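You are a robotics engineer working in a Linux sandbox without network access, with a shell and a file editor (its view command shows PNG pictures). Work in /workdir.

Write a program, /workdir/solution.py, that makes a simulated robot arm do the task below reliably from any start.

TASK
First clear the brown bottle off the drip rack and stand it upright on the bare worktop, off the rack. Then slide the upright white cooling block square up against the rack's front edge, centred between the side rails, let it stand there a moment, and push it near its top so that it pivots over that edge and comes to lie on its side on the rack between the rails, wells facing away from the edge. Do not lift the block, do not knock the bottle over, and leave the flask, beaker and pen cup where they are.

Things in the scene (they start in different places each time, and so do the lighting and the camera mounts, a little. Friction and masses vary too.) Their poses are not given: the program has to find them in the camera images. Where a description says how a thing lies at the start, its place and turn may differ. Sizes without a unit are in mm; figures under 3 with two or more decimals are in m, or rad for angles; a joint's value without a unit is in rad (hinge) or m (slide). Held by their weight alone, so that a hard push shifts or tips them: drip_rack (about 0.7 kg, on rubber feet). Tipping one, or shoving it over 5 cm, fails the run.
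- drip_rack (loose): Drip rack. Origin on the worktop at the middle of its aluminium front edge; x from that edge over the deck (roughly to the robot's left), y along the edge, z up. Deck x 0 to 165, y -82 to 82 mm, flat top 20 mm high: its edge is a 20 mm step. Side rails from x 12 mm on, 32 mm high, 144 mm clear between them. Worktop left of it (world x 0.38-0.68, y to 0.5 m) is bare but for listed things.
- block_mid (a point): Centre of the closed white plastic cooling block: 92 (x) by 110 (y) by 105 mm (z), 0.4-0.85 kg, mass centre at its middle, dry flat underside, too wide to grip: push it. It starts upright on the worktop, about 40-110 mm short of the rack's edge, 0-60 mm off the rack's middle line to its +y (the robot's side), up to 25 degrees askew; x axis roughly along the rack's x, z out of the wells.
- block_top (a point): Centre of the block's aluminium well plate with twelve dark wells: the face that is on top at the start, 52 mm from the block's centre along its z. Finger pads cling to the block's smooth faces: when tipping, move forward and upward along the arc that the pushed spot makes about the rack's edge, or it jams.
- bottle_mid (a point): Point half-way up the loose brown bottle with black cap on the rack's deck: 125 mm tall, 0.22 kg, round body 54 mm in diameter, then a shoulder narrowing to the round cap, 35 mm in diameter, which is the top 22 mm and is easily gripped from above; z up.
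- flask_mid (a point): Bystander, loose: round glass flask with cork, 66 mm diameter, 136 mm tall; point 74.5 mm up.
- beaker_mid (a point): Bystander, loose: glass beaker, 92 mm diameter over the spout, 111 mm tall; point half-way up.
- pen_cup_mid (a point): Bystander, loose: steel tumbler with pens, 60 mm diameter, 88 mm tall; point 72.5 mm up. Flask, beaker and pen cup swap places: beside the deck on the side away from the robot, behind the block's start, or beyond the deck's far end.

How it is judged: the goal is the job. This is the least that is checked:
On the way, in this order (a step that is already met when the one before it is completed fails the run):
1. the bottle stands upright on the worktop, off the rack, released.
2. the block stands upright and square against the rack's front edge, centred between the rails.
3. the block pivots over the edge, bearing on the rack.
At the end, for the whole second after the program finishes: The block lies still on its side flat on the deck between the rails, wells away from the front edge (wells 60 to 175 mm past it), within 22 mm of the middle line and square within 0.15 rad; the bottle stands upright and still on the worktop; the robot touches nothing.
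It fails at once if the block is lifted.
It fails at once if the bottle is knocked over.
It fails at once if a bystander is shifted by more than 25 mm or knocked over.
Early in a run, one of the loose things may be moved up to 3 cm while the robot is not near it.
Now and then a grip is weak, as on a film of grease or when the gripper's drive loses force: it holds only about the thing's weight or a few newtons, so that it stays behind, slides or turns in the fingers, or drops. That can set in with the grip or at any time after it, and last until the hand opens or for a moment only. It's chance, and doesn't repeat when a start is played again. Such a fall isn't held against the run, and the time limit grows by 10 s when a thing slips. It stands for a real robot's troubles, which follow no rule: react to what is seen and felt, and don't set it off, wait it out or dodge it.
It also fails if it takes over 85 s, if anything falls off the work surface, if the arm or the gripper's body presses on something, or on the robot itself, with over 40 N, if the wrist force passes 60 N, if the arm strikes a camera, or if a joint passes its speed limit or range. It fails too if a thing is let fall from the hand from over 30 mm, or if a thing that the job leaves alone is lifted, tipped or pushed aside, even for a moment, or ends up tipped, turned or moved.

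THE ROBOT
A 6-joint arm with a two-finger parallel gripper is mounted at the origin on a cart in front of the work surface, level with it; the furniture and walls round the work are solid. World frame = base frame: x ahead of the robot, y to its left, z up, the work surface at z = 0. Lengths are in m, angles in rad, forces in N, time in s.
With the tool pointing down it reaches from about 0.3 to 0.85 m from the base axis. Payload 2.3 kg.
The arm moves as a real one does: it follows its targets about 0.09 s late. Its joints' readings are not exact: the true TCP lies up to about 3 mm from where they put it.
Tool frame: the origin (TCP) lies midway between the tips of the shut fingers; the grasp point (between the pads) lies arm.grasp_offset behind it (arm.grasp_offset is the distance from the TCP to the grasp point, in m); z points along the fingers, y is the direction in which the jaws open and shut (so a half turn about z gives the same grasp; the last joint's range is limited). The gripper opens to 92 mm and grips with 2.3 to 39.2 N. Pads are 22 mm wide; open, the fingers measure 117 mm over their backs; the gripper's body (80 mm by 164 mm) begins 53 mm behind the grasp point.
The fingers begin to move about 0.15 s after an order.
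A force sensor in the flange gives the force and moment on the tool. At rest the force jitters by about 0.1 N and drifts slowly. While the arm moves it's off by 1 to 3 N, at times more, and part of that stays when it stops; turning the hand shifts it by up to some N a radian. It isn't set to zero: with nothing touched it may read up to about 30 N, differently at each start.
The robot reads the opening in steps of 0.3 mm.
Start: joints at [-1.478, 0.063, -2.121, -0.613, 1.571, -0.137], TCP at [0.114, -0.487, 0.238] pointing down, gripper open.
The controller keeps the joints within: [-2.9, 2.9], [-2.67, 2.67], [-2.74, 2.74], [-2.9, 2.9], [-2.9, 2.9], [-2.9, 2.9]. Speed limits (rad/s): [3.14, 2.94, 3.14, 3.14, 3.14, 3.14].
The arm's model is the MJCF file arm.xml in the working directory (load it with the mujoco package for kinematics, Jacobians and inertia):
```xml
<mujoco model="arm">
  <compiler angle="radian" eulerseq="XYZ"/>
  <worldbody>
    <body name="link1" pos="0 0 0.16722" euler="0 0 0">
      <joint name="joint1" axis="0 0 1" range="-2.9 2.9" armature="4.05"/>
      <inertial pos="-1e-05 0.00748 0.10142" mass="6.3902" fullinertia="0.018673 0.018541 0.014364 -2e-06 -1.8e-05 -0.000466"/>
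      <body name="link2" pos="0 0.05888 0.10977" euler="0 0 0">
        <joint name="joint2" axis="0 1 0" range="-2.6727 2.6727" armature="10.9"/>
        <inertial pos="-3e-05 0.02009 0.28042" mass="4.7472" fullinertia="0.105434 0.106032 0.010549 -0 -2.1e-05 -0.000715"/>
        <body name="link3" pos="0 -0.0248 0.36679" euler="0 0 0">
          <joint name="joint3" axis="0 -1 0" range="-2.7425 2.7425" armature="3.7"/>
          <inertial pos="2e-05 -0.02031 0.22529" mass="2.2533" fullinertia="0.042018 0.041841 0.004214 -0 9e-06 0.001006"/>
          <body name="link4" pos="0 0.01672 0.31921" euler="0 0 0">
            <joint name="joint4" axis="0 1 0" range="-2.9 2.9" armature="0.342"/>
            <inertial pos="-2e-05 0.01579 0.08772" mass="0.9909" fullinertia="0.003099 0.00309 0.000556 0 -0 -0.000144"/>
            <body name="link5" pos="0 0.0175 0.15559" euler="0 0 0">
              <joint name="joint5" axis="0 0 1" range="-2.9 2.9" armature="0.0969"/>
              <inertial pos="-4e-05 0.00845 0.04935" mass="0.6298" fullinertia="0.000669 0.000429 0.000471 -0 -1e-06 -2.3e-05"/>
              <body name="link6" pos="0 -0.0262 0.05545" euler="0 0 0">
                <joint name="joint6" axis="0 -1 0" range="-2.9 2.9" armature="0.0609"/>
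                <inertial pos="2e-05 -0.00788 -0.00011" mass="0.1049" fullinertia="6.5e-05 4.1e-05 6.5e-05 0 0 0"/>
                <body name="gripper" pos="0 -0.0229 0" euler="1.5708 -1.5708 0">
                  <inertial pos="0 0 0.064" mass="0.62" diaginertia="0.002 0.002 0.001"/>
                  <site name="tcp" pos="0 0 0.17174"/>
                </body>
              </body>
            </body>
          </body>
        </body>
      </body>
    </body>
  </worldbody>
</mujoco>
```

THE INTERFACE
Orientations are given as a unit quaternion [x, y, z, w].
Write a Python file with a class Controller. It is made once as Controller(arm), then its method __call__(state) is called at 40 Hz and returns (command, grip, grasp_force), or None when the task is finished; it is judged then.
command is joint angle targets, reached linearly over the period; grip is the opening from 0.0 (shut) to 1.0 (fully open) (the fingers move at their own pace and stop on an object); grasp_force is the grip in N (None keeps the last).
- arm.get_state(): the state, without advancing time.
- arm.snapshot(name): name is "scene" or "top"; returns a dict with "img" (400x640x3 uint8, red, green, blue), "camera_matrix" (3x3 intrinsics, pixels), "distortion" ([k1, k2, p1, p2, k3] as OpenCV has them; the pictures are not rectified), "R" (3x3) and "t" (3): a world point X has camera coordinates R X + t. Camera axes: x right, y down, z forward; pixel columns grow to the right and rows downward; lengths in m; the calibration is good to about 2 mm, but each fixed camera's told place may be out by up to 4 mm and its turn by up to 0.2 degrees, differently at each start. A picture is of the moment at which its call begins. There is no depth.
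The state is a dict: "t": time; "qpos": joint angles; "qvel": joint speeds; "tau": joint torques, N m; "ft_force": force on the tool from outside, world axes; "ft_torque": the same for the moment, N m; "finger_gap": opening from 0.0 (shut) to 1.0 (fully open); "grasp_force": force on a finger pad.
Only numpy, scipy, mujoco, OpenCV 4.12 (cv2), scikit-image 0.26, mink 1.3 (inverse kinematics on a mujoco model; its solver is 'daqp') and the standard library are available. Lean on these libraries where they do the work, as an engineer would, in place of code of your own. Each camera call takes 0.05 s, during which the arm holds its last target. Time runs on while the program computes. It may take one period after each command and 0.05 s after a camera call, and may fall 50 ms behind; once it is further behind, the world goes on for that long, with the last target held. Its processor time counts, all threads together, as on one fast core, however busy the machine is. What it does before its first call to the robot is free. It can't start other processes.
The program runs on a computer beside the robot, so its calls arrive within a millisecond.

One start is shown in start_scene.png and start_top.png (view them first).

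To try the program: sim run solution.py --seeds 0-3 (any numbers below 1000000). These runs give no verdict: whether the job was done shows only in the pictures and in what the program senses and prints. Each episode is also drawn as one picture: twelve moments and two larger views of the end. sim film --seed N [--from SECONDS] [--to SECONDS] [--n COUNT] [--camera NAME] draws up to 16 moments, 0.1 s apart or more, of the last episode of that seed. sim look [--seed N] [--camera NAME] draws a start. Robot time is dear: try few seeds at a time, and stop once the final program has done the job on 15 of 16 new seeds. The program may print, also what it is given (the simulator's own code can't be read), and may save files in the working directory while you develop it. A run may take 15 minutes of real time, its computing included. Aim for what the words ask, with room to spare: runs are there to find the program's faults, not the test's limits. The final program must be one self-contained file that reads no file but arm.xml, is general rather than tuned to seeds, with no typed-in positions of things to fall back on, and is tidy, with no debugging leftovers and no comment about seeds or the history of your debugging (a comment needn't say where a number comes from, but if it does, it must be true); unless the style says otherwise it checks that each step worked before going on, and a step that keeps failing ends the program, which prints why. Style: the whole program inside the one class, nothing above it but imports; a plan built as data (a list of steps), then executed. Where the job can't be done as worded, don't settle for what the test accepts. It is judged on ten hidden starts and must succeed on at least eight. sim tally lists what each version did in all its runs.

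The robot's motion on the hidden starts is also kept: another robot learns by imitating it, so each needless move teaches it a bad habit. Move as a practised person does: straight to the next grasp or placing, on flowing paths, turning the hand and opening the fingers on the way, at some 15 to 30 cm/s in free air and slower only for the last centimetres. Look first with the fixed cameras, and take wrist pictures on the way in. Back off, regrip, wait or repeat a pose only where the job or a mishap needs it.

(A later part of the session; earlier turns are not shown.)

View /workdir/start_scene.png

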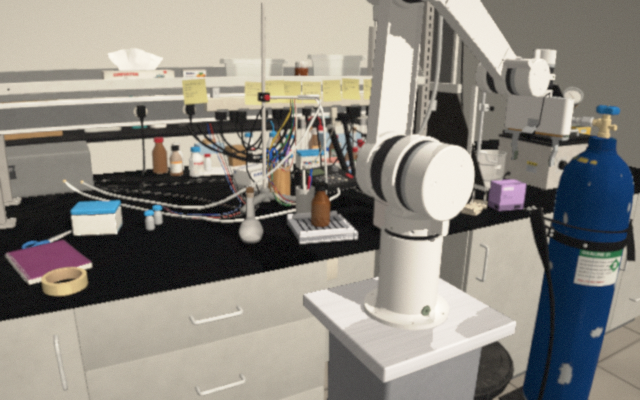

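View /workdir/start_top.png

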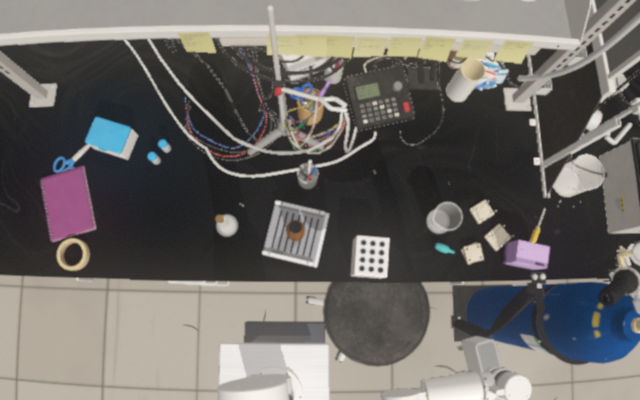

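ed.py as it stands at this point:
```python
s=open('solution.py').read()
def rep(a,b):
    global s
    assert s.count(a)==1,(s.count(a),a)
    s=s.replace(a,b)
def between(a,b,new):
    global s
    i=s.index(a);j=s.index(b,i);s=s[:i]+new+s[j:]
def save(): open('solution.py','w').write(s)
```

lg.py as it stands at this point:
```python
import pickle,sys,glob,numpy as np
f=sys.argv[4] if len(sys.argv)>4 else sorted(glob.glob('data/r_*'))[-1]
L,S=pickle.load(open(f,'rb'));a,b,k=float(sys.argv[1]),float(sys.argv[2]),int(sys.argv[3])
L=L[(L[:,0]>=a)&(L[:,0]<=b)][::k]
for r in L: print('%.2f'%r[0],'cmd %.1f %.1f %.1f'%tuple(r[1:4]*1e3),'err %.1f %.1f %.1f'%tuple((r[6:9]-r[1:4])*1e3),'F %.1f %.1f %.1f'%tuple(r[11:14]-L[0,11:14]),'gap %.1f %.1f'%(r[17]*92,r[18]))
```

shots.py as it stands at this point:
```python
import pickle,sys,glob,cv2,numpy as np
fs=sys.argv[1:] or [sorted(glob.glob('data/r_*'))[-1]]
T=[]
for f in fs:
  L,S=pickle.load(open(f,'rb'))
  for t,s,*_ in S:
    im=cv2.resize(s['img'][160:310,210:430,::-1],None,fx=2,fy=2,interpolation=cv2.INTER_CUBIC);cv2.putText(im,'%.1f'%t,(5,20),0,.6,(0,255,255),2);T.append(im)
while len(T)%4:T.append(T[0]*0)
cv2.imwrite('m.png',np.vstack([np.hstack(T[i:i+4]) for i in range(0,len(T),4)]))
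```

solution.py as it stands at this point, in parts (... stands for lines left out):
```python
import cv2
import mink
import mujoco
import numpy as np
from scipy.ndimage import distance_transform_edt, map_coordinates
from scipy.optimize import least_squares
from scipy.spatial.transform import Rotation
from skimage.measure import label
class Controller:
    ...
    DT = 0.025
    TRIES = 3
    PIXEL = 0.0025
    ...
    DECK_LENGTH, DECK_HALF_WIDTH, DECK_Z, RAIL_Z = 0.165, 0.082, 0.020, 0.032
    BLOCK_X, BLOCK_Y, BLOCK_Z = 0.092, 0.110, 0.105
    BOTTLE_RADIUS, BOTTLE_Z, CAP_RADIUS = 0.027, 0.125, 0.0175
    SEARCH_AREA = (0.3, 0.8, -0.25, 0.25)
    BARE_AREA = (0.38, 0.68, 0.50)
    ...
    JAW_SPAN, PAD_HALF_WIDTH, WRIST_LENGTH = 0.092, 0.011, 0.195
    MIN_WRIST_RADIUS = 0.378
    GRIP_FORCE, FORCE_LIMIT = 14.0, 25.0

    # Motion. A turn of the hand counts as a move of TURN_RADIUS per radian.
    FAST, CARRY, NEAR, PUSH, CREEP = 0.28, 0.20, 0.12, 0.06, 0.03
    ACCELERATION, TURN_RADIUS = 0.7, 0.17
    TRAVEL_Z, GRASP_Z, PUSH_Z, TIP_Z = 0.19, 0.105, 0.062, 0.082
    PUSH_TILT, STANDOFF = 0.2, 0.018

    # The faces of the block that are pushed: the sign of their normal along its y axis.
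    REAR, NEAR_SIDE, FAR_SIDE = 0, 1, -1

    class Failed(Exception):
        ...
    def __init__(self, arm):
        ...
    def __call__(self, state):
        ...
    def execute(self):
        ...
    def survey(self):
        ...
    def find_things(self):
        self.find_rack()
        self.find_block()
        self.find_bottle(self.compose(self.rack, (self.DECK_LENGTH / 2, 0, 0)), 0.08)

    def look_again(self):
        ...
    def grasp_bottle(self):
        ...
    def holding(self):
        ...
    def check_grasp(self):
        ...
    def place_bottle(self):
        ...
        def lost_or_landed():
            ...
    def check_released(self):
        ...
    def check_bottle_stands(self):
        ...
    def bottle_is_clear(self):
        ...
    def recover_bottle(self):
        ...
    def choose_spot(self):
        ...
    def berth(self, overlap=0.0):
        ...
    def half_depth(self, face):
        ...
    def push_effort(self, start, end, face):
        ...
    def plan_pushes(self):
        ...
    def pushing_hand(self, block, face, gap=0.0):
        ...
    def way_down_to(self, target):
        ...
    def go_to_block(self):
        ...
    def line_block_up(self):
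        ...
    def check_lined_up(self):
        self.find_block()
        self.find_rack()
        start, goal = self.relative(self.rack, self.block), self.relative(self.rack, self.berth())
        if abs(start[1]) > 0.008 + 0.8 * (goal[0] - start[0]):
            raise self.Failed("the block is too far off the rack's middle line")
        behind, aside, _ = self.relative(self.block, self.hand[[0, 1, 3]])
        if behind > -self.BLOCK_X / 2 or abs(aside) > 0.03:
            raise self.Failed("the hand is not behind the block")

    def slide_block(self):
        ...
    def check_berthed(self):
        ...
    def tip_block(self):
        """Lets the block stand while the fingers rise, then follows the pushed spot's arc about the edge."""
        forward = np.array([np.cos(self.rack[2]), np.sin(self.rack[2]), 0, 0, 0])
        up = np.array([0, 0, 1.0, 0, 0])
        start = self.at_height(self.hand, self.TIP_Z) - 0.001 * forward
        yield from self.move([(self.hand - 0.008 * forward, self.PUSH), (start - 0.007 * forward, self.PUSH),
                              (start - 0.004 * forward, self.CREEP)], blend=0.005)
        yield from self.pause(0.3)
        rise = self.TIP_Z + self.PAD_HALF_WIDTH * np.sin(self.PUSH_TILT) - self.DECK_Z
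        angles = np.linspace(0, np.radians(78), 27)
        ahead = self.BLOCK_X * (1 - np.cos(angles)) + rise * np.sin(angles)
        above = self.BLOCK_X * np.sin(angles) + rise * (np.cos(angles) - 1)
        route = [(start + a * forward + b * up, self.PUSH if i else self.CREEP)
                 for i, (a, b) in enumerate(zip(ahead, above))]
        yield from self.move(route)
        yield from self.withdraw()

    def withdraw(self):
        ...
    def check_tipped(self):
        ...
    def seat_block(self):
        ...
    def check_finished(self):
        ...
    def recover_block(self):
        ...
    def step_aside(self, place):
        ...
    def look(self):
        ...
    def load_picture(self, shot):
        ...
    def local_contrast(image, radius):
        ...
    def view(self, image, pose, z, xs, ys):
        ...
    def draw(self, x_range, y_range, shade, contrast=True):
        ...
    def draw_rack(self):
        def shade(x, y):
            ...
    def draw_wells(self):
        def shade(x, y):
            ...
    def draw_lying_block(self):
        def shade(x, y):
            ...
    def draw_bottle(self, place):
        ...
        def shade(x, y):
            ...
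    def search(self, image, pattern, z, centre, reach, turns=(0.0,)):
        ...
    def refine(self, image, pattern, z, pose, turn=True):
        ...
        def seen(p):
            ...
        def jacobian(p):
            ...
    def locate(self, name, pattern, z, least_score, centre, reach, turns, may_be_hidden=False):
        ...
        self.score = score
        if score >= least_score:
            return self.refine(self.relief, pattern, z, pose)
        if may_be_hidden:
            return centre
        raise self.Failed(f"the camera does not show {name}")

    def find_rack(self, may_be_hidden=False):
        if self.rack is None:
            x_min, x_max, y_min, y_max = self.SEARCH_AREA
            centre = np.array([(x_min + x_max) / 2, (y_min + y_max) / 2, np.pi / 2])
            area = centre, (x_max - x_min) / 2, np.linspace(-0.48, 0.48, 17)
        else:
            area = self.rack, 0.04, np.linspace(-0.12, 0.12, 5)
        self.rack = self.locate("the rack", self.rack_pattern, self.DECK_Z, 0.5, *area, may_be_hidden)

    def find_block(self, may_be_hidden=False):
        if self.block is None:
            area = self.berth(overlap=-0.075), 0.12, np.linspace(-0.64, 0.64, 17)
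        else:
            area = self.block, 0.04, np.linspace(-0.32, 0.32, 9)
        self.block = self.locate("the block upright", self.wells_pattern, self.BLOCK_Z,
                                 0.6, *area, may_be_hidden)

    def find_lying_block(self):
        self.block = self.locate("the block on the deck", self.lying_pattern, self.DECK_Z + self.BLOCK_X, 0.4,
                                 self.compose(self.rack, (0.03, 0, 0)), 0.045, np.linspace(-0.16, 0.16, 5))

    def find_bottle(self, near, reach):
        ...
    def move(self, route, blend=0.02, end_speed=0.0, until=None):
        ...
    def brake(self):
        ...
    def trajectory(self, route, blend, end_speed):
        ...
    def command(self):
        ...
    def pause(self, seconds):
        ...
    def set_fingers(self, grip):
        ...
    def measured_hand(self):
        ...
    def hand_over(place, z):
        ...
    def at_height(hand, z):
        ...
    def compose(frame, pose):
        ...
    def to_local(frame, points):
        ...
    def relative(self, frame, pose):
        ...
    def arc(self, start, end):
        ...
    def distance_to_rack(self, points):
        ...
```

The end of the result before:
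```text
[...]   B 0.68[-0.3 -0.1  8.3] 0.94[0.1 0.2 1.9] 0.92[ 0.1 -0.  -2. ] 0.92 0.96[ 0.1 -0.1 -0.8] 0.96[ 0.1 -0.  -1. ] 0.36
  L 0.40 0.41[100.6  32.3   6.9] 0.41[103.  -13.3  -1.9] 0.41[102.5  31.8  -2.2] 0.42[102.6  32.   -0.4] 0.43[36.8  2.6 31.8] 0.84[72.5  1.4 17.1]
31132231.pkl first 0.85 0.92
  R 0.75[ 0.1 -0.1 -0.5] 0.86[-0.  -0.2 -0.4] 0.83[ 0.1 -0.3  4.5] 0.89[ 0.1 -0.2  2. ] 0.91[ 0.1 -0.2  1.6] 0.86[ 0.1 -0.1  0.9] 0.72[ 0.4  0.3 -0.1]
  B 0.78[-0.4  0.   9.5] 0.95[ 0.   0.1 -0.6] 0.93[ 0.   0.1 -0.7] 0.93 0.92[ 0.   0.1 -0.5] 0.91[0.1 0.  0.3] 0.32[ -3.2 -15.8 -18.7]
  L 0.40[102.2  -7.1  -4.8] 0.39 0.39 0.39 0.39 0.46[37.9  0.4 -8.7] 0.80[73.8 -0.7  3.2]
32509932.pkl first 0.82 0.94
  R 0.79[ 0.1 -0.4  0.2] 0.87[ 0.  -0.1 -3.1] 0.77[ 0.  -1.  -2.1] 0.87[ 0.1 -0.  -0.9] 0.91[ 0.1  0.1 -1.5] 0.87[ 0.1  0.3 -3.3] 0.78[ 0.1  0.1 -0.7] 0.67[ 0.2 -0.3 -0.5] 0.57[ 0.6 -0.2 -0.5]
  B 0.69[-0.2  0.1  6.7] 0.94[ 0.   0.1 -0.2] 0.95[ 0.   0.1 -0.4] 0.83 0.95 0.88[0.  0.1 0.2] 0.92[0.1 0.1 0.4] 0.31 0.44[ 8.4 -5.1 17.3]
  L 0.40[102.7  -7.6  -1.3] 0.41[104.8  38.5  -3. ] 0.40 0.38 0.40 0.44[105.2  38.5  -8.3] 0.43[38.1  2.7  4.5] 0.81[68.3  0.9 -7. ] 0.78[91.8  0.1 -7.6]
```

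```bash
cd /workdir; python - <<'E'
from ed import *
rep("self.DECK_Z + self.BLOCK_X, 0.4,","self.DECK_Z + self.BLOCK_X, 0.55,")
rep('''                                 0.6, *area''','''                                 0.75 if may_be_hidden else 0.6, *area''')
rep("def find_rack(self, may_be_hidden=False)","def find_rack(self, reach=0.04, may_be_hidden=False)")
rep("area = self.rack, 0.04, np.linspace(-0.12, 0.12, 5)","area = self.rack, reach, np.linspace(-3 * reach, 3 * reach, 5)")
rep('''            self.find_rack()
            gap,''','''            self.find_rack(reach=0.0075)
            gap,''')
save()
E
cat > tipsim.py <<'E'
import mujoco,numpy as np
def run(mt,me,mp,z0=.082,grow=0.,v=.06,amax=78,trace=False):
    x=f'''<mujoco><option timestep="0.001" cone="elliptic" impratio="10" integrator="implicitfast"/><default><geom solref="0.005 1" solimp=".95 .99 .001"/></default><worldbody>
    <geom type="plane" size="1 1 1" friction="{mt}" priority="1"/><geom type="box" pos=".0825 0 .01" size=".0825 .082 .01" friction="{me}" priority="1"/>
    <body pos="-.046 0 .0525"><freejoint/><geom type="box" size=".046 .055 .0525" mass=".6"/></body>
    <body gravcomp="1"><joint name="x" type="slide" axis="1 0 0" armature="3"/><joint name="z" type="slide" axis="0 0 1" armature="3"/><body euler="0 -11.5 0" gravcomp="1">
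    <geom type="box" pos="0 .04 .02" size=".011 .004 .02" friction="{mp}" priority="1"/><geom type="box" pos="0 -.04 .02" size=".011 .004 .02" friction="{mp}" priority="1"/></body></body>
    </worldbody><actuator><position joint="x" kp="20000" kv="400"/><position joint="z" kp="20000" kv="400"/></actuator></mujoco>'''
    m=mujoco.MjModel.from_xml_string(x);d=mujoco.MjData(m);p0=np.array([-.092-.0108,z0]);d.qpos[7:]=p0;d.ctrl=p0
    r=z0+.0022-.02;T=np.radians(amax)*.112/v;o=[]
    for i in range(int((T+.8)*1000)):
        a=np.radians(amax)*min(i/1000/T,1);rr=r+grow*min(a/.9,1)
        d.ctrl=p0+[.092*(1-np.cos(a))+rr*np.sin(a),.092*np.sin(a)+rr*np.cos(a)-r+max(0,i/1000-T)*.1];mujoco.mj_step(m,d)
    R=d.xmat[1].reshape(3,3);return '%3.0f'%(1e3*(d.xpos[1]+R[:,2]*.0525)[0])+('' if R[0,2]>.99 else '!')
for mp in (.8,1.2,2):
  for me in (.3,.45,.6,.8):
    print('pad',mp,'edge',me,*[(k,run(.5,me,mp,**k)) if 0 else run(.5,me,mp,**k) for k in ({},dict(z0=.076),dict(z0=.076,grow=.006),dict(z0=.07,grow=.012),dict(z0=.088),dict(v=.12),dict(grow=-.006))],sep=' | ')
E
python tipsim.py; python lg.py 13.2 16.2 4 data/r_1799223762731132231.pkl;  python lg.py 15.3 18.4 4 data/r_1799223771932509932.pkl
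```

```text
pad | 0.8 | edge | 0.3 |  29! |  31! |  29! |  29! |  31! |  29! |  31!
pad | 0.8 | edge | 0.45 |  64 |  65 |  64 |  65 |  33! |  63 |  65
pad | 0.8 | edge | 0.6 |  72 |  73 |  72 |  72 |  72 |  72 |  73
pad | 0.8 | edge | 0.8 |  78 |  78 |  77 |  78 |  77 |  78 |  83
pad | 1.2 | edge | 0.3 |  31! |  32! |  30! |  30! |  31! |  31! |  31!
pad | 1.2 | edge | 0.45 |  65 |  66 |  65 |  65 |  33! |  63 |  65
pad | 1.2 | edge | 0.6 |  72 |  73 |  72 |  72 |  72 |  72 |  72
pad | 1.2 | edge | 0.8 |  78 |  78 |  77 |  77 |  77 |  77 |  83
pad | 2 | edge | 0.3 |  31! |  32! |  31! |  31! |  31! |  32! |  32!
pad | 2 | edge | 0.45 |  65 |  66 |  66 |  66 |  34! |  63 |  67
pad | 2 | edge | 0.6 |  72 |  73 |  72 |  72 |  72 |  71 |  73
pad | 2 | edge | 0.8 |  78 |  78 |  77 |  77 |  77 |  77 |  83
13.20 cmd 529.4 -170.3 82.1 err 0.1 -2.9 -0.5 F 0.0 0.0 0.0 gap 73.7 0.0
13.30 cmd 529.2 -167.3 84.7 err -0.3 -3.5 -3.7 F 0.2 -0.0 -0.9 gap 73.7 0.7
13.40 cmd 528.9 -163.7 89.3 err -0.1 -5.0 -6.0 F -1.5 -5.1 0.4 gap 73.7 2.2
13.50 cmd 528.6 -159.8 93.8 err -0.0 -5.1 -5.5 F -1.7 -3.1 -0.0 gap 73.7 1.8
13.60 cmd 528.4 -155.6 98.1 err 0.3 -4.7 -4.3 F -1.3 -2.2 -1.0 gap 73.7 1.0
13.70 cmd 528.1 -151.3 102.1 err 0.4 -4.6 -3.9 F -1.6 -2.5 -1.9 gap 73.7 0.9
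13.80 cmd 527.7 -146.7 105.9 err 0.5 -4.7 -3.9 F -0.8 -2.0 -1.1 gap 73.7 0.8
13.90 cmd 527.4 -141.9 109.5 err 0.5 -4.9 -3.8 F 0.1 -1.4 -1.3 gap 73.7 0.6
14.00 cmd 527.1 -137.0 112.8 err 0.5 -5.2 -3.5 F -0.7 -0.9 -0.8 gap 73.7 0.6
14.10 cmd 526.7 -131.8 115.8 err 0.5 -5.4 -3.2 F -0.7 -1.2 -1.0 gap 73.7 0.5
14.20 cmd 526.4 -126.6 118.6 err 0.5 -5.6 -2.9 F -0.3 -0.7 -1.2 gap 73.7 0.5
14.30 cmd 526.0 -121.2 121.1 err 0.5 -5.8 -2.6 F -0.1 -0.8 -1.5 gap 73.7 0.5
14.40 cmd 525.6 -115.6 123.2 err 0.5 -6.0 -2.3 F -0.1 -0.9 -0.3 gap 73.7 0.4
14.50 cmd 525.2 -110.0 125.1 err 0.5 -6.1 -2.0 F -0.7 -1.1 -0.3 gap 73.7 0.4
14.60 cmd 524.8 -104.3 126.7 err 0.5 -6.1 -1.7 F -0.3 -1.0 -0.1 gap 73.7 0.3
14.70 cmd 524.4 -98.4 128.0 err 0.4 -6.2 -1.5 F -0.9 -0.2 0.4 gap 73.7 0.3
14.80 cmd 524.0 -92.6 128.9 err 0.1 -6.2 -1.4 F -0.8 -1.1 -0.4 gap 73.7 0.3
14.90 cmd 523.6 -86.7 129.6 err 0.0 -6.2 -1.1 F -0.6 -1.0 -0.3 gap 73.7 0.2
15.00 cmd 523.2 -80.7 129.9 err 0.2 -6.3 -0.6 F -0.0 -0.9 -0.1 gap 73.7 0.2
15.10 cmd 522.8 -74.8 129.9 err 0.3 -6.4 -0.2 F -0.1 -0.8 -0.1 gap 73.7 0.2
15.20 cmd 522.4 -68.8 129.6 err 0.3 -6.3 0.2 F -0.3 -0.2 0.1 gap 73.7 0.1
15.30 cmd 522.0 -62.9 129.0 err 0.4 -6.3 0.6 F -0.5 -0.6 -0.3 gap 73.7 0.1
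15.40 cmd 521.6 -57.1 128.1 err 0.4 -6.3 0.9 F -0.4 -0.0 0.2 gap 73.7 0.1
15.50 cmd 521.2 -51.2 126.8 err 0.5 -6.2 1.5 F -0.3 0.3 0.8 gap 73.7 0.0
15.60 cmd 520.8 -45.5 125.3 err 0.6 -6.2 2.4 F -0.8 -0.2 -0.2 gap 73.7 0.0
15.70 cmd 520.4 -39.9 123.4 err 0.6 -6.2 2.7 F -0.4 -0.2 0.5 gap 73.7 0.0
15.80 cmd 520.1 -34.7 121.5 err 0.5 -5.6 2.5 F -0.9 -0.4 -0.6 gap 73.7 0.0
15.90 cmd 520.0 -33.9 122.1 err -0.1 -1.3 -0.5 F -0.4 0.4 -0.7 gap 73.7 0.0
16.00 cmd 520.0 -33.9 128.9 err -0.7 0.6 -8.2 F -0.3 0.7 -0.4 gap 73.7 0.0
16.10 cmd 520.0 -33.9 141.5 err -2.3 1.0 -17.2 F -0.5 -0.9 -1.1 gap 73.7 0.0
16.20 cmd 520.2 -36.7 150.7 err -1.8 3.6 -13.7 F -0.5 0.2 -0.9 gap 73.7 0.0
15.30 cmd 505.4 -200.4 82.0 err -0.4 -2.4 -0.3 F 0.0 0.0 0.0 gap 73.7 0.0
15.40 cmd 505.9 -197.4 83.9 err -0.9 -3.5 -2.8 F 0.4 -0.6 -0.3 gap 73.7 0.0
15.50 cmd 506.4 -194.1 88.3 err -1.4 -3.7 -6.3 F 0.0 -3.8 -2.5 gap 73.7 1.5
15.60 cmd 506.9 -190.3 92.8 err -1.3 -4.5 -6.3 F -0.2 -3.2 -2.9 gap 73.7 1.2
15.70 cmd 507.5 -186.2 97.1 err -0.7 -4.9 -4.5 F 0.1 -3.2 -1.9 gap 73.7 1.2
15.80 cmd 508.1 -181.9 101.2 err -0.4 -5.1 -3.5 F -0.9 -2.7 -1.4 gap 73.7 1.1
15.90 cmd 508.8 -177.4 105.1 err -0.4 -5.2 -3.5 F -0.8 -2.9 -0.9 gap 73.7 1.4
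16.00 cmd 509.5 -172.8 108.7 err -0.4 -5.4 -3.5 F -0.4 -3.4 -0.0 gap 73.7 1.5
16.10 cmd 510.2 -167.9 112.0 err -0.5 -5.5 -3.3 F -0.4 -3.4 -0.5 gap 73.7 1.4
16.20 cmd 510.9 -162.9 115.1 err -0.6 -5.5 -3.1 F -0.3 -3.2 -1.3 gap 73.7 1.1
16.30 cmd 511.6 -157.7 118.0 err -0.7 -5.5 -3.0 F 0.3 -2.6 -1.2 gap 73.7 0.9
16.40 cmd 512.4 -152.3 120.5 err -0.9 -5.6 -2.9 F -0.2 -1.7 -0.8 gap 73.7 0.7
16.50 cmd 513.2 -146.9 122.7 err -0.9 -5.7 -2.6 F -1.0 -1.9 -0.5 gap 73.7 0.6
16.60 cmd 514.0 -141.3 124.7 err -0.9 -5.9 -2.2 F -0.3 -1.8 -0.1 gap 73.7 0.5
16.70 cmd 514.8 -135.6 126.3 err -0.9 -6.0 -1.9 F -0.4 -1.8 -0.1 gap 73.7 0.5
16.80 cmd 515.7 -129.9 127.7 err -0.9 -6.1 -1.5 F 0.0 -1.0 -0.4 gap 73.7 0.4
16.90 cmd 516.5 -124.1 128.7 err -0.9 -6.2 -1.2 F 0.1 -1.1 -0.2 gap 73.7 0.4
17.00 cmd 517.4 -118.3 129.4 err -1.2 -6.1 -1.1 F 0.6 -0.9 -0.4 gap 73.7 0.3
17.10 cmd 518.2 -112.4 129.9 err -1.3 -6.1 -0.9 F -0.4 -1.4 -0.0 gap 73.7 0.3
17.20 cmd 519.1 -106.5 129.9 err -1.2 -6.2 -0.4 F 0.3 -1.1 0.5 gap 73.7 0.3
17.30 cmd 519.9 -100.6 129.7 err -1.1 -6.3 0.1 F -0.1 0.0 0.0 gap 73.7 0.3
17.40 cmd 520.8 -94.7 129.2 err -1.0 -6.3 0.6 F 0.1 -1.6 0.4 gap 73.7 0.4
17.50 cmd 521.6 -88.9 128.3 err -0.8 -6.4 1.5 F 0.1 -0.6 0.3 gap 73.7 0.3
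17.60 cmd 522.4 -83.1 127.2 err -0.7 -6.3 2.0 F 0.8 -0.8 0.3 gap 73.7 0.3
17.70 cmd 523.3 -77.4 125.7 err -0.6 -6.1 2.2 F -0.5 0.2 2.1 gap 73.7 1.2
17.80 cmd 524.1 -71.8 123.9 err -0.5 -5.9 2.5 F -1.6 0.3 4.4 gap 73.7 1.8
17.90 cmd 524.9 -66.3 121.9 err -0.4 -5.6 2.8 F -1.3 1.8 4.7 gap 73.7 2.2
18.00 cmd 525.1 -64.5 121.6 err 0.0 -2.0 0.9 F 0.5 0.2 0.4 gap 73.7 0.6
18.10 cmd 525.1 -64.5 126.4 err -0.8 0.7 -6.2 F -0.1 -0.2 -0.8 gap 73.7 0.0
18.20 cmd 525.1 -64.5 138.0 err -2.1 1.1 -16.0 F -0.3 -0.6 -1.7 gap 73.7 0.0
18.30 cmd 525.0 -65.8 148.3 err -2.2 2.5 -15.9 F -0.6 0.0 -1.1 gap 73.7 0.0
18.40 cmd 523.9 -73.6 156.1 err 0.9 8.9 -8.8 F 0.6 -0.6 0.2 gap 73.7 0.0
```

```bash
cd /workdir; sim film --seed 27 --from 17.3 --to 18.1 --n 4 --camera top;cp pics/part_27_0.png a.png; sim film --seed 27 --from 17.3 --to 18.1 --n 4 --camera scene; ls -t pics | head -3
python - <<'E'
import pickle,glob,numpy as np
np.set_printoptions(precision=1,suppress=True,linewidth=220)
for f in sorted(glob.glob('data/r_*'))[2:]:
    L,S=pickle.load(open(f,'rb'));i=np.where((L[1:,3]>.0825)&(L[:-1,3]<=.0825)&(L[1:,5]>.199)&(L[1:,0]>10))[0][0]
    print(f[-12:],L[i+4:i+112:4,18])
E
```

```text
picture: /workdir/pics/part_1_27.png
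picture: /workdir/pics/part_2_27.png
part_2_27.png
part_1_27.png
film_28_27.png
72759632.pkl [0.2 1.8 1.2 1.1 1.2 1.3 1.2 1.  0.8 0.7 0.6 0.5 0.5 0.4 0.4 0.3 0.3 0.3 0.3 0.3 0.3 0.2 0.3 1.1 1.7 2.2 3.4]
88137684.pkl [2.5 2.2 1.1 1.  0.9 1.  0.8 0.8 0.7 0.6 0.6 0.5 0.5 0.4 0.4 0.4 0.3 0.4 0.3 0.2 0.1 0.2 0.8 1.2 0.  0.  0. ]
16998627.pkl [2.3 1.9 1.3 1.3 1.2 1.3 1.1 0.9 0.9 0.8 0.7 0.7 0.6 0.5 0.5 0.4 0.4 0.4 0.3 0.3 0.2 0.1 0.  0.  0.  0.  0. ]
66242840.pkl [0.  2.4 1.1 0.9 1.1 1.  0.8 0.7 0.7 0.6 0.6 0.5 0.5 0.4 0.4 0.3 0.3 0.3 0.2 0.3 0.8 1.1 1.3 1.5 1.8 2.2 3.1]
11325425.pkl [1.2 1.8 1.2 1.1 1.2 1.4 1.4 1.2 0.9 0.7 0.6 0.6 0.5 0.4 0.4 0.4 0.3 0.3 0.3 0.3 0.2 0.1 0.1 0.5 0.9 1.3 2.9]
32444107.pkl [2.7 1.6 1.  0.9 0.9 0.9 0.7 0.7 0.6 0.6 0.5 0.5 0.4 0.4 0.4 0.3 0.3 0.3 0.2 0.2 0.1 0.  0.  0.  0.  0.  0. ]
46866848.pkl [0.  2.  1.4 1.3 1.4 1.6 1.4 1.1 0.9 0.8 0.7 0.6 0.6 0.5 0.4 0.4 0.3 0.3 0.3 0.3 0.5 0.8 1.  1.1 1.3 1.6 0. ]
38186324.pkl [3.  2.1 1.3 1.2 1.2 1.2 1.  0.9 0.8 0.8 0.7 0.6 0.5 0.5 0.4 0.4 0.3 0.3 0.3 0.3 0.4 0.2 0.2 0.2 0.9 0.9 0. ]
48571712.pkl [1.2 2.1 1.2 1.2 1.2 1.3 1.2 0.9 0.8 0.7 0.7 0.6 0.5 0.5 0.4 0.4 0.3 0.4 0.3 0.2 0.1 0.1 0.  0.  0.  0.  0. ]
81493056.pkl [0.  1.9 1.2 1.1 1.2 1.5 1.5 1.2 0.9 0.7 0.6 0.6 0.5 0.5 0.4 0.4 0.3 0.3 0.3 0.2 0.2 0.8 1.5 2.  2.4 2.3 3.8]
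31132231.pkl [2.8 2.4 1.5 1.  0.9 0.7 0.6 0.6 0.5 0.5 0.4 0.4 0.4 0.3 0.3 0.3 0.2 0.3 0.2 0.1 0.1 0.  0.  0.  0.  0.  0. ]
32509932.pkl [0.  1.3 1.2 1.1 1.3 1.5 1.5 1.3 1.  0.7 0.7 0.6 0.5 0.4 0.4 0.3 0.3 0.3 0.3 0.3 0.3 0.2 0.7 1.5 2.  2.6 0. ]
cp: cannot stat 'pics/part_27_0.png': No such file or directory
```

View /workdir/pics/part_1_27.png

View /workdir/pics/part_2_27.png

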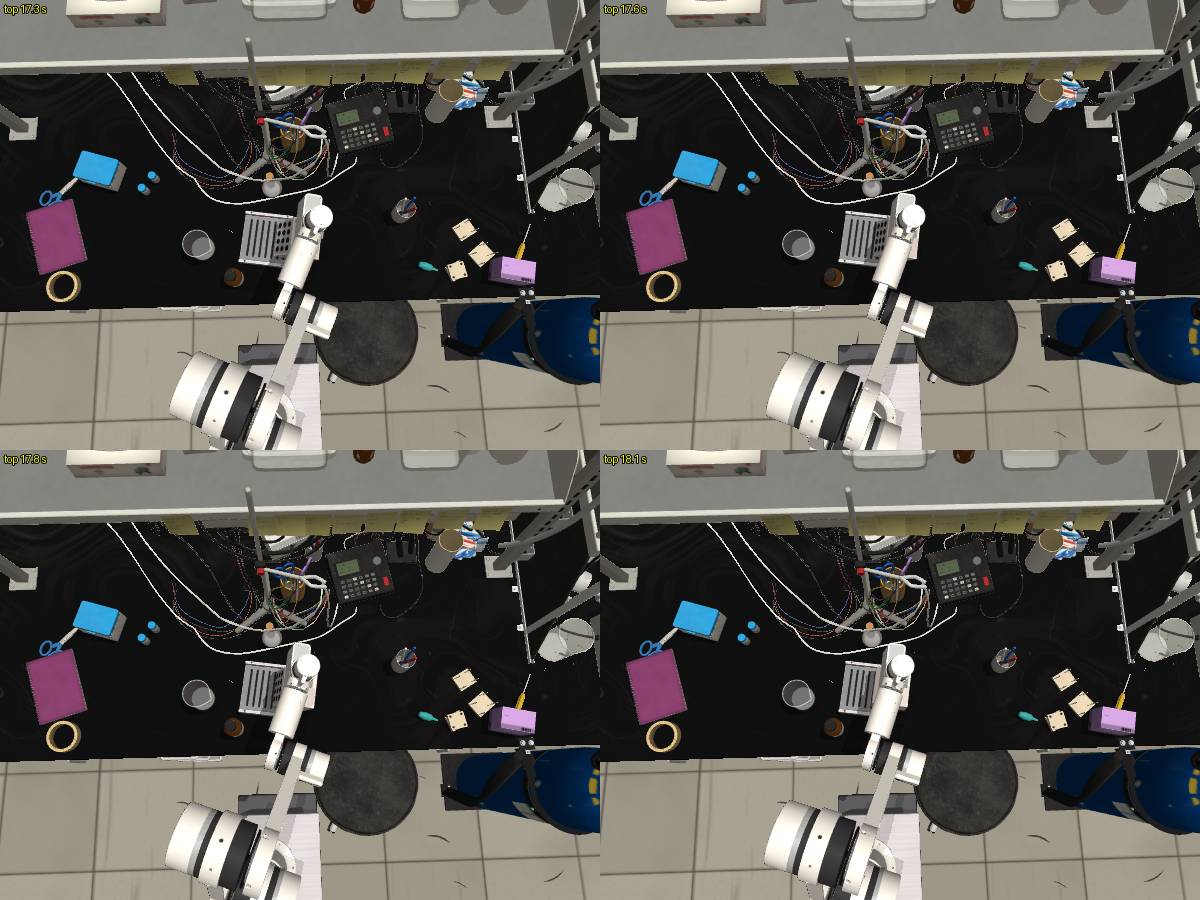

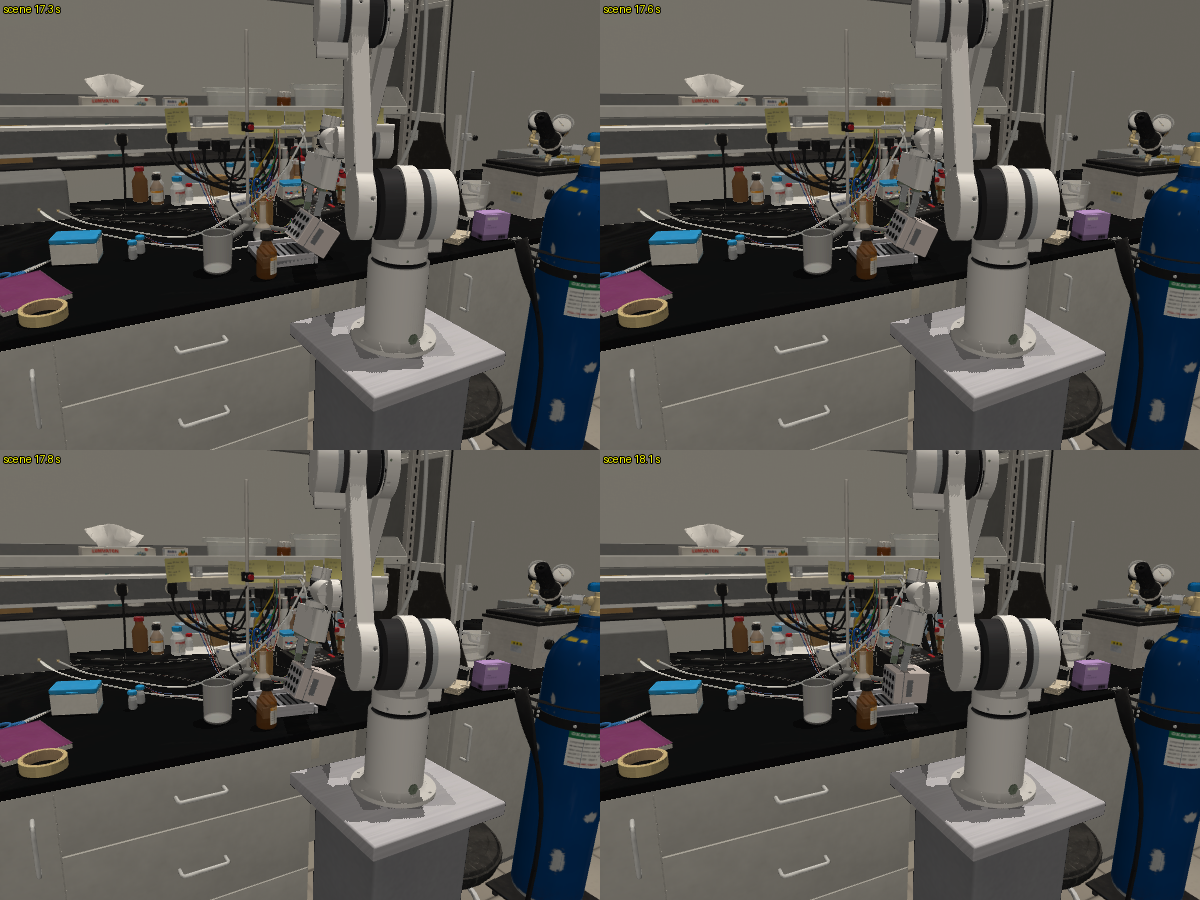

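```bash
cd /workdir; python - <<'E'
from ed import *
rep("0.062, 0.082","0.060, 0.078")
between("        rise = self.TIP_Z","        route = [(start + a",'''        # The arc widens a little, so that the pads draw the block up the edge and never wedge it.
        rise = self.TIP_Z + self.PAD_HALF_WIDTH * np.sin(self.PUSH_TILT) - self.DECK_Z
        angles = np.linspace(0, np.radians(78), 27)
        reach = rise + 0.008 * angles / angles[-1]
        ahead = self.BLOCK_X * (1 - np.cos(angles)) + reach * np.sin(angles)
        above = self.BLOCK_X * np.sin(angles) + reach * np.cos(angles) - rise
''')
save()
E
cat > tf.py <<'E'
import pickle,glob,numpy as np,sys
np.set_printoptions(precision=1,suppress=True,linewidth=220)
for f in sorted(glob.glob('data/r_*'))[-int(sys.argv[1]):]:
    L,S=pickle.load(open(f,'rb'));i=np.where((L[1:,3]>.0825)&(L[:-1,3]<=.0825)&(L[1:,5]>.199)&(L[1:,0]>10))[0][0]
    print(f[-12:],L[i:i+116:4,18])
E
cat solution.py dbg_tail.py > dbg.py; sim run dbg.py --seeds 27-27 | grep -E "seed|LYING|pkl|peaks"; sim run dbg.py --seeds 21-21 | grep -vE "drawn"; python tf.py 2
```

```text
seed 27: ran (29.6 s)
  peaks (forces smoothed over 0.04 s; joint_speed as a share of its limit): {'wrist_N': 6.55, 'joint_speed': 0.41}
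      t=24.68 LYING [0.0673 0.0004 0.007 ] 0.84
      t=28.25 LYING [ 0.0918 -0.0002 -0.0048] 0.80
    data/r_1799223940795777907.pkl
seed 27 drawn, picture: /workdir/pics/film_29_27.png
seed 21: ran (22.57 s)
  peaks (forces smoothed over 0.04 s; joint_speed as a share of its limit): {'wrist_N': 9.4, 'joint_speed': 0.4}
  printed:
      t=0.07 rack [ 0.5342 -0.0421  1.6791] 0.82
      t=0.07 block [-0.1458  0.0448  0.0473] hand [-0.2302  0.4325 -3.0675] 0.92
      t=0.07 bottle [0.544 0.039 0.02 ] 0.90
      t=2.17 rack [ 0.5344 -0.042   1.6779] 0.76
      t=2.17 bottle [0.5442 0.039  0.02  ] 0.92
      spot [0.58  0.186] 0.050
      t=6.47 rack [ 0.5348 -0.042   1.6792] 0.88
      t=6.47 block [-0.1459  0.0453  0.047 ] hand [ 0.3619 -0.1323 -1.4157] 0.98
      t=7.53 block [-0.1459  0.0453  0.047 ] hand [ 0.2876 -0.108  -1.1592] 0.98
      t=9.75 bottle [0.5816 0.1907 0.    ] 0.94
      t=9.75 block [-0.1458  0.0453  0.0511] hand [-0.0742  0.0013 -0.0053] 0.88
      t=9.75 rack [ 0.5345 -0.042   1.681 ] 0.93
      t=11.75 block [-0.0584  0.0099  0.0087] hand [-0.0617 -0.0015  0.0001] 0.83
      t=12.47 block [-0.0453  0.0024  0.0065] hand [-0.0619 -0.003  -0.0066] 0.86
      t=12.47 rack [ 0.5355 -0.0407  1.6881] 0.73
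      t=17.65 LYING [ 0.0665  0.0046 -0.0087] 0.78
      t=21.23 LYING [ 0.0962  0.0035 -0.0056] 0.73
      t=21.23 bottle [0.5818 0.1908 0.    ] 0.95
    Done: the bottle stands on the worktop and the block lies on the rack.
    data/r_1799223969105823362.pkl
1 run
95777907.pkl [0.  1.3 1.3 1.2 1.2 1.2 1.1 0.9 0.8 0.7 0.7 0.6 0.5 0.5 0.4 0.4 0.3 0.3 0.3 0.3 0.3 0.3 0.2 0.4 0.6 0.6 0.  0.  0. ]
05823362.pkl [0.  1.4 1.3 1.2 1.2 1.3 1.  0.9 0.8 0.8 0.7 0.6 0.6 0.5 0.4 0.4 0.3 0.3 0.3 0.3 0.3 0.3 0.2 0.2 0.1 0.2 0.9 0.  0. ]
```

```bash
cd /workdir; python shots.py data/r_1799223940795777907.pkl; python lg.py 3.2 7 3 data/r_1799223940795777907.pkl
```

View /workdir/m.png

```text
3.20 cmd 512.3 8.0 132.7 err -0.9 1.3 13.6 F 0.0 0.0 0.0 gap 68.9 0.0
3.27 cmd 512.3 8.0 127.0 err -0.9 1.3 10.7 F -0.1 0.7 -0.6 gap 68.9 0.0
3.35 cmd 512.3 8.0 125.0 err -1.3 1.3 4.5 F -0.2 0.4 -0.5 gap 68.9 0.0
3.42 cmd 512.3 8.0 125.0 err -2.0 1.4 -0.9 F -0.1 0.5 -0.6 gap 68.9 0.0
3.50 cmd 512.3 8.0 125.0 err -1.7 1.4 -1.6 F 0.1 0.2 0.5 gap 68.9 0.0
3.58 cmd 512.3 8.0 125.0 err -1.1 1.2 -0.5 F -0.4 0.4 0.1 gap 66.0 0.0
3.65 cmd 512.3 8.0 125.0 err -0.5 0.8 0.6 F -0.4 0.4 0.4 gap 58.0 0.0
3.73 cmd 512.3 8.0 125.0 err -0.1 0.5 1.0 F -0.6 0.0 0.1 gap 48.4 0.0
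3.80 cmd 512.3 8.0 125.0 err 0.1 0.3 1.1 F -0.4 0.2 0.6 gap 38.5 0.0
3.88 cmd 512.3 8.0 125.0 err 0.2 0.1 1.1 F -1.0 0.5 1.6 gap 34.0 14.0
3.95 cmd 512.3 8.0 125.9 err 0.4 0.0 0.2 F -1.5 0.8 3.6 gap 34.0 14.0
4.03 cmd 512.3 8.0 130.4 err 0.5 -0.0 -4.2 F -0.6 0.2 0.6 gap 34.0 14.0
4.10 cmd 512.3 8.0 138.5 err -0.7 0.0 -12.1 F -0.4 0.4 -1.9 gap 34.0 14.0
4.17 cmd 511.7 8.5 146.2 err -1.4 -0.4 -15.6 F 0.2 -0.5 -1.6 gap 34.0 14.0
4.25 cmd 508.8 10.9 151.3 err 2.2 -2.8 -11.2 F 0.0 0.4 -0.8 gap 33.3 13.9
4.33 cmd 507.0 12.4 153.6 err 4.8 -3.9 -3.3 F -0.5 0.5 1.4 gap 14.4 0.0
4.40 cmd 507.0 12.4 153.6 err 3.3 -2.0 2.6 F 0.3 0.8 0.9 gap 2.9 0.0
4.47 cmd 507.0 12.4 153.6 err 1.6 -0.7 3.4 F 0.1 0.7 0.3 gap 0.6 0.0
4.55 cmd 507.0 12.4 153.6 err 0.3 -0.3 1.3 F -0.5 0.5 0.7 gap 1.3 0.0
4.62 cmd 507.0 12.4 153.6 err -0.2 -0.3 -0.5 F -0.1 0.7 0.2 gap 8.7 0.0
4.70 cmd 507.0 12.4 153.6 err -0.4 -0.2 -1.3 F -0.2 0.0 0.2 gap 18.0 0.0
4.78 cmd 507.0 12.4 153.6 err -0.4 -0.2 -1.3 F 0.0 0.2 0.4 gap 27.6 0.0
4.85 cmd 507.0 12.4 153.6 err -0.3 -0.1 -1.3 F -0.4 0.4 0.2 gap 37.5 0.0
4.92 cmd 507.0 12.4 153.6 err -0.4 -0.0 -1.3 F -0.1 0.1 0.6 gap 47.1 0.0
5.00 cmd 507.0 12.4 153.6 err -0.4 0.0 -1.3 F -0.2 0.2 0.5 gap 57.1 0.0
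5.08 cmd 507.0 12.4 153.6 err -0.3 0.0 -1.3 F 0.0 0.2 0.3 gap 67.0 0.0
5.15 cmd 507.0 12.4 153.6 err -0.4 0.0 -1.3 F -0.0 0.2 0.5 gap 72.1 0.0
5.22 cmd 507.0 12.4 153.6 err -0.4 0.0 -1.3 F -0.0 0.2 0.6 gap 73.4 0.0
5.30 cmd 507.0 12.4 154.5 err -0.4 0.0 -2.3 F -0.2 0.2 0.6 gap 73.4 0.0
5.38 cmd 507.0 12.4 159.0 err -0.8 0.1 -7.0 F 0.1 0.1 0.4 gap 73.7 0.0
5.45 cmd 507.0 12.4 167.4 err -2.1 0.2 -14.6 F -0.5 0.6 -0.6 gap 73.7 0.0
5.53 cmd 507.0 12.2 176.4 err -2.7 0.6 -18.1 F -0.7 -0.2 -1.6 gap 73.7 0.0
5.60 cmd 506.7 9.2 182.7 err -1.5 3.5 -13.8 F 0.2 -0.3 0.7 gap 73.7 0.0
5.67 cmd 506.2 2.1 187.2 err 0.7 9.7 -7.5 F 0.7 0.4 1.1 gap 73.7 0.0
5.75 cmd 505.2 -9.8 189.7 err 1.9 17.1 -3.0 F -0.3 1.4 0.5 gap 73.7 0.0
5.83 cmd 504.0 -25.9 190.0 err 2.2 23.5 -0.2 F 0.3 0.1 0.2 gap 73.7 0.0
5.90 cmd 502.4 -45.7 190.0 err 2.8 28.9 0.9 F -0.4 0.9 1.0 gap 73.7 0.0
5.97 cmd 500.8 -66.6 190.0 err 3.2 31.5 0.8 F -0.2 1.1 0.0 gap 73.7 0.0
6.05 cmd 499.2 -87.4 190.0 err 2.8 31.7 0.4 F -0.3 -0.7 0.3 gap 73.7 0.0
6.12 cmd 497.5 -108.3 190.0 err 1.8 31.6 -0.4 F -0.5 -0.5 0.5 gap 73.7 0.0
6.20 cmd 495.9 -129.1 190.0 err 1.4 31.5 -0.7 F 0.5 -0.5 -0.9 gap 73.7 0.0
6.28 cmd 494.3 -149.9 190.0 err 1.5 31.4 -0.6 F -0.2 -0.2 1.0 gap 73.7 0.0
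6.35 cmd 492.6 -170.5 190.0 err 1.7 31.2 -0.5 F 0.1 0.5 0.4 gap 73.7 0.0
6.42 cmd 491.3 -188.0 190.0 err 1.4 27.9 -0.5 F -0.4 -0.2 -0.3 gap 73.7 0.0
6.50 cmd 490.2 -201.6 190.0 err 1.0 22.2 -0.6 F -1.5 -0.1 -0.1 gap 73.7 0.0
6.58 cmd 489.5 -211.3 190.0 err 0.6 15.9 -0.7 F -0.2 0.8 0.3 gap 73.7 0.0
6.65 cmd 489.0 -217.1 190.0 err 0.2 9.9 -0.8 F -1.3 0.1 0.1 gap 73.7 0.0
6.72 cmd 488.8 -219.1 190.0 err -0.1 4.2 -0.7 F -0.8 0.1 -0.1 gap 73.7 0.0
6.80 cmd 488.8 -219.1 190.0 err -0.2 0.8 -0.5 F 0.2 0.1 -0.1 gap 73.7 0.0
6.92 cmd 489.0 -217.9 190.0 err -0.3 -0.9 -0.4 F -0.3 0.8 0.1 gap 73.7 0.0
7.00 cmd 489.4 -213.7 190.0 err -0.6 -5.0 -0.3 F -0.6 0.6 0.3 gap 73.7 0.0
```

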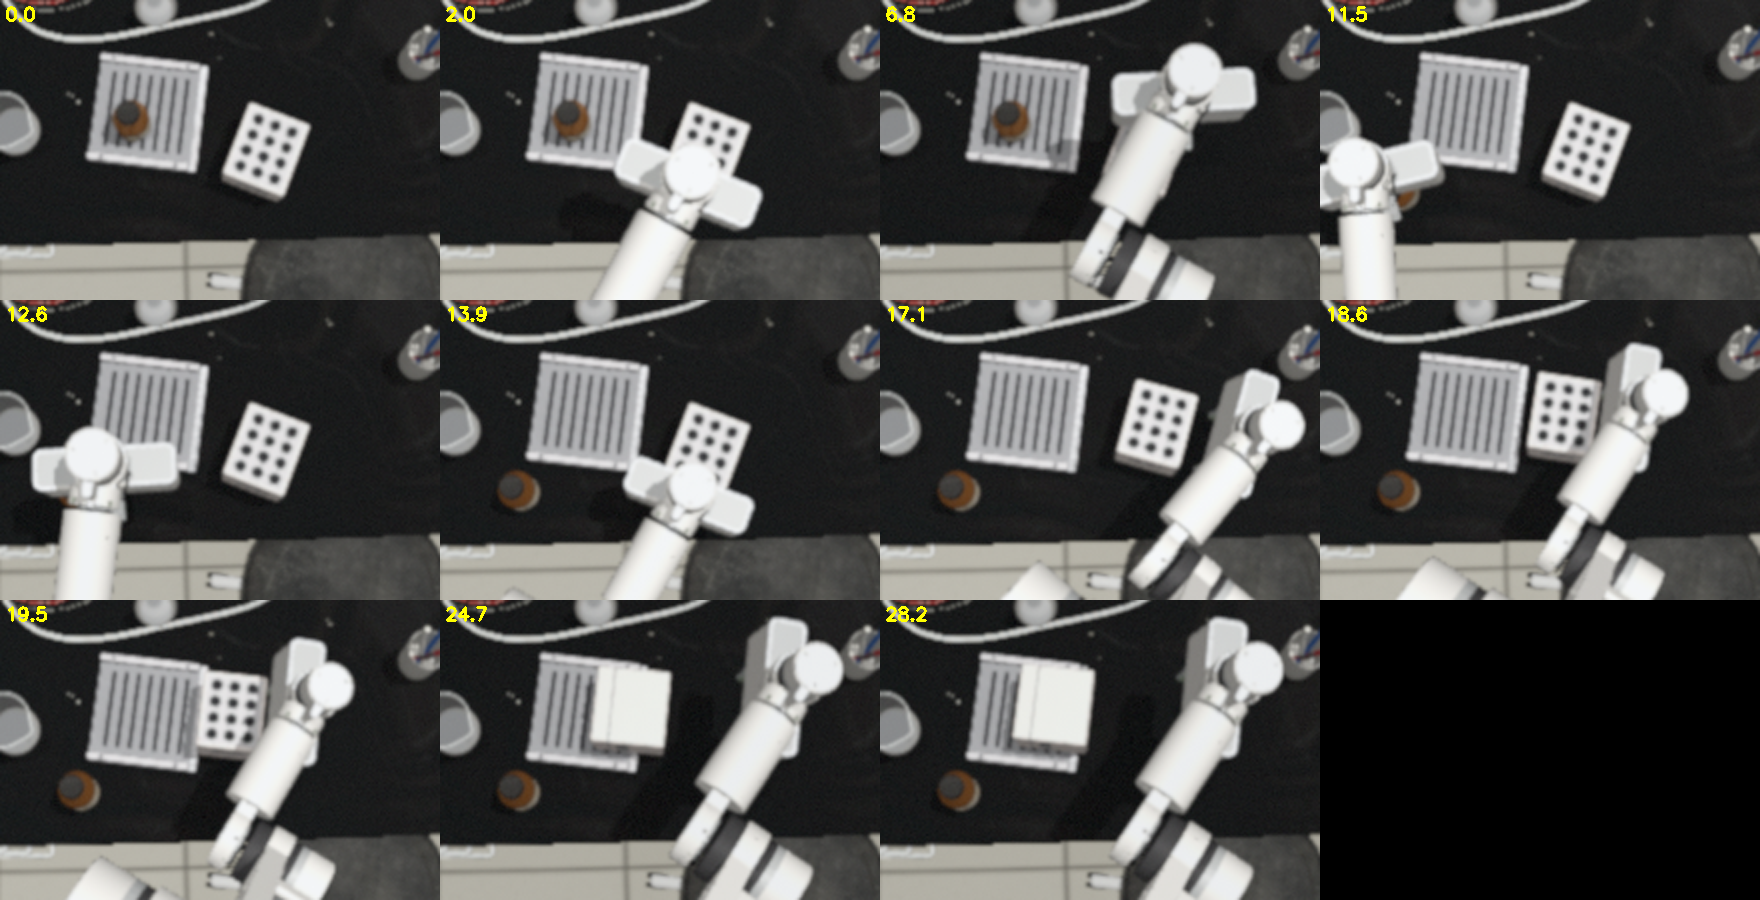

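```bash
cd /workdir; python - <<'E'
src=open('tipsim.py').read().split("for mp in")[0].replace("grow*min(a/.9,1)","grow*a/np.radians(amax)")
exec(src)
K=[dict(z0=z,grow=g,amax=a) for z in (.082,.078,.074) for g in (0,.004,.008) for a in (78,84)]
for k in K: print(k,*[run(mt,me,1.5,**k) for mt in (.3,.6) for me in (.33,.36,.39,.42,.47,.6)],sep=' | ')
E
```

```text
{'z0': 0.082, 'grow': 0, 'amax': 78} |  29! |  31! |  33! |  62 |  66 |  73 |  32! |  32! |  34! |  63 |  67 |  72
{'z0': 0.082, 'grow': 0, 'amax': 84} |  26! |  29! |  37! |  62 |  66 |  73 |  31! |  31! |  58 |  63 |  67 |  72
{'z0': 0.082, 'grow': 0.004, 'amax': 78} |  29! |  30! |  32! |  33! |  66 |  72 |  31! |  32! |  33! |  34! |  66 |  72
{'z0': 0.082, 'grow': 0.004, 'amax': 84} |  26! |  29! |  31! |  59 |  66 |  72 |  29! |  31! |  33! |  58 |  65 |  72
{'z0': 0.082, 'grow': 0.008, 'amax': 78} |  31! |  30! |  32! |  33! |  63 |  72 |  31! |  32! |  32! |  33! |  64 |  72
{'z0': 0.082, 'grow': 0.008, 'amax': 84} |  28! |  27! |  30! |  56 |  62 |  72 |  29! |  31! |  31! |  58 |  62 |  72
{'z0': 0.078, 'grow': 0, 'amax': 78} |  32! |  32! |  32! |  63 |  67 |  72 |  32! |  32! |  62 |  64 |  66 |  73
{'z0': 0.078, 'grow': 0, 'amax': 84} |  30! |  32! |  61 |  63 |  67 |  72 |  31! |  60 |  62 |  64 |  66 |  73
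{'z0': 0.078, 'grow': 0.004, 'amax': 78} |  30! |  32! |  34! |  63 |  67 |  72 |  32! |  33! |  63 |  64 |  66 |  73
{'z0': 0.078, 'grow': 0.004, 'amax': 84} |  28! |  31! |  59 |  63 |  67 |  72 |  31! |  56 |  58 |  63 |  67 |  72
{'z0': 0.078, 'grow': 0.008, 'amax': 78} |  29! |  31! |  32! |  32! |  67 |  72 |  32! |  32! |  33! |  33! |  67 |  72
{'z0': 0.078, 'grow': 0.008, 'amax': 84} |  27! |  29! |  57 |  61 |  66 |  72 |  29! |  31! |  57 |  63 |  67 |  73
{'z0': 0.074, 'grow': 0, 'amax': 78} |  33! |  33! |  36! |  64 |  67 |  72 |  32! |  62 |  63 |  64 |  67 |  72
{'z0': 0.074, 'grow': 0, 'amax': 84} |  57 |  59 |  61 |  63 |  67 |  72 |  32! |  62 |  62 |  64 |  67 |  72
{'z0': 0.074, 'grow': 0.004, 'amax': 78} |  32! |  33! |  36! |  63 |  67 |  73 |  32! |  33! |  62 |  63 |  68 |  73
{'z0': 0.074, 'grow': 0.004, 'amax': 84} |  31! |  58 |  61 |  63 |  66 |  73 |  32! |  59 |  62 |  63 |  67 |  72
{'z0': 0.074, 'grow': 0.008, 'amax': 78} |  31! |  33! |  62 |  63 |  67 |  72 |  31! |  33! |  61 |  64 |  68 |  73
{'z0': 0.074, 'grow': 0.008, 'amax': 84} |  28! |  58 |  60 |  63 |  66 |  72 |  32! |  33! |  62 |  62 |  67 |  72
```

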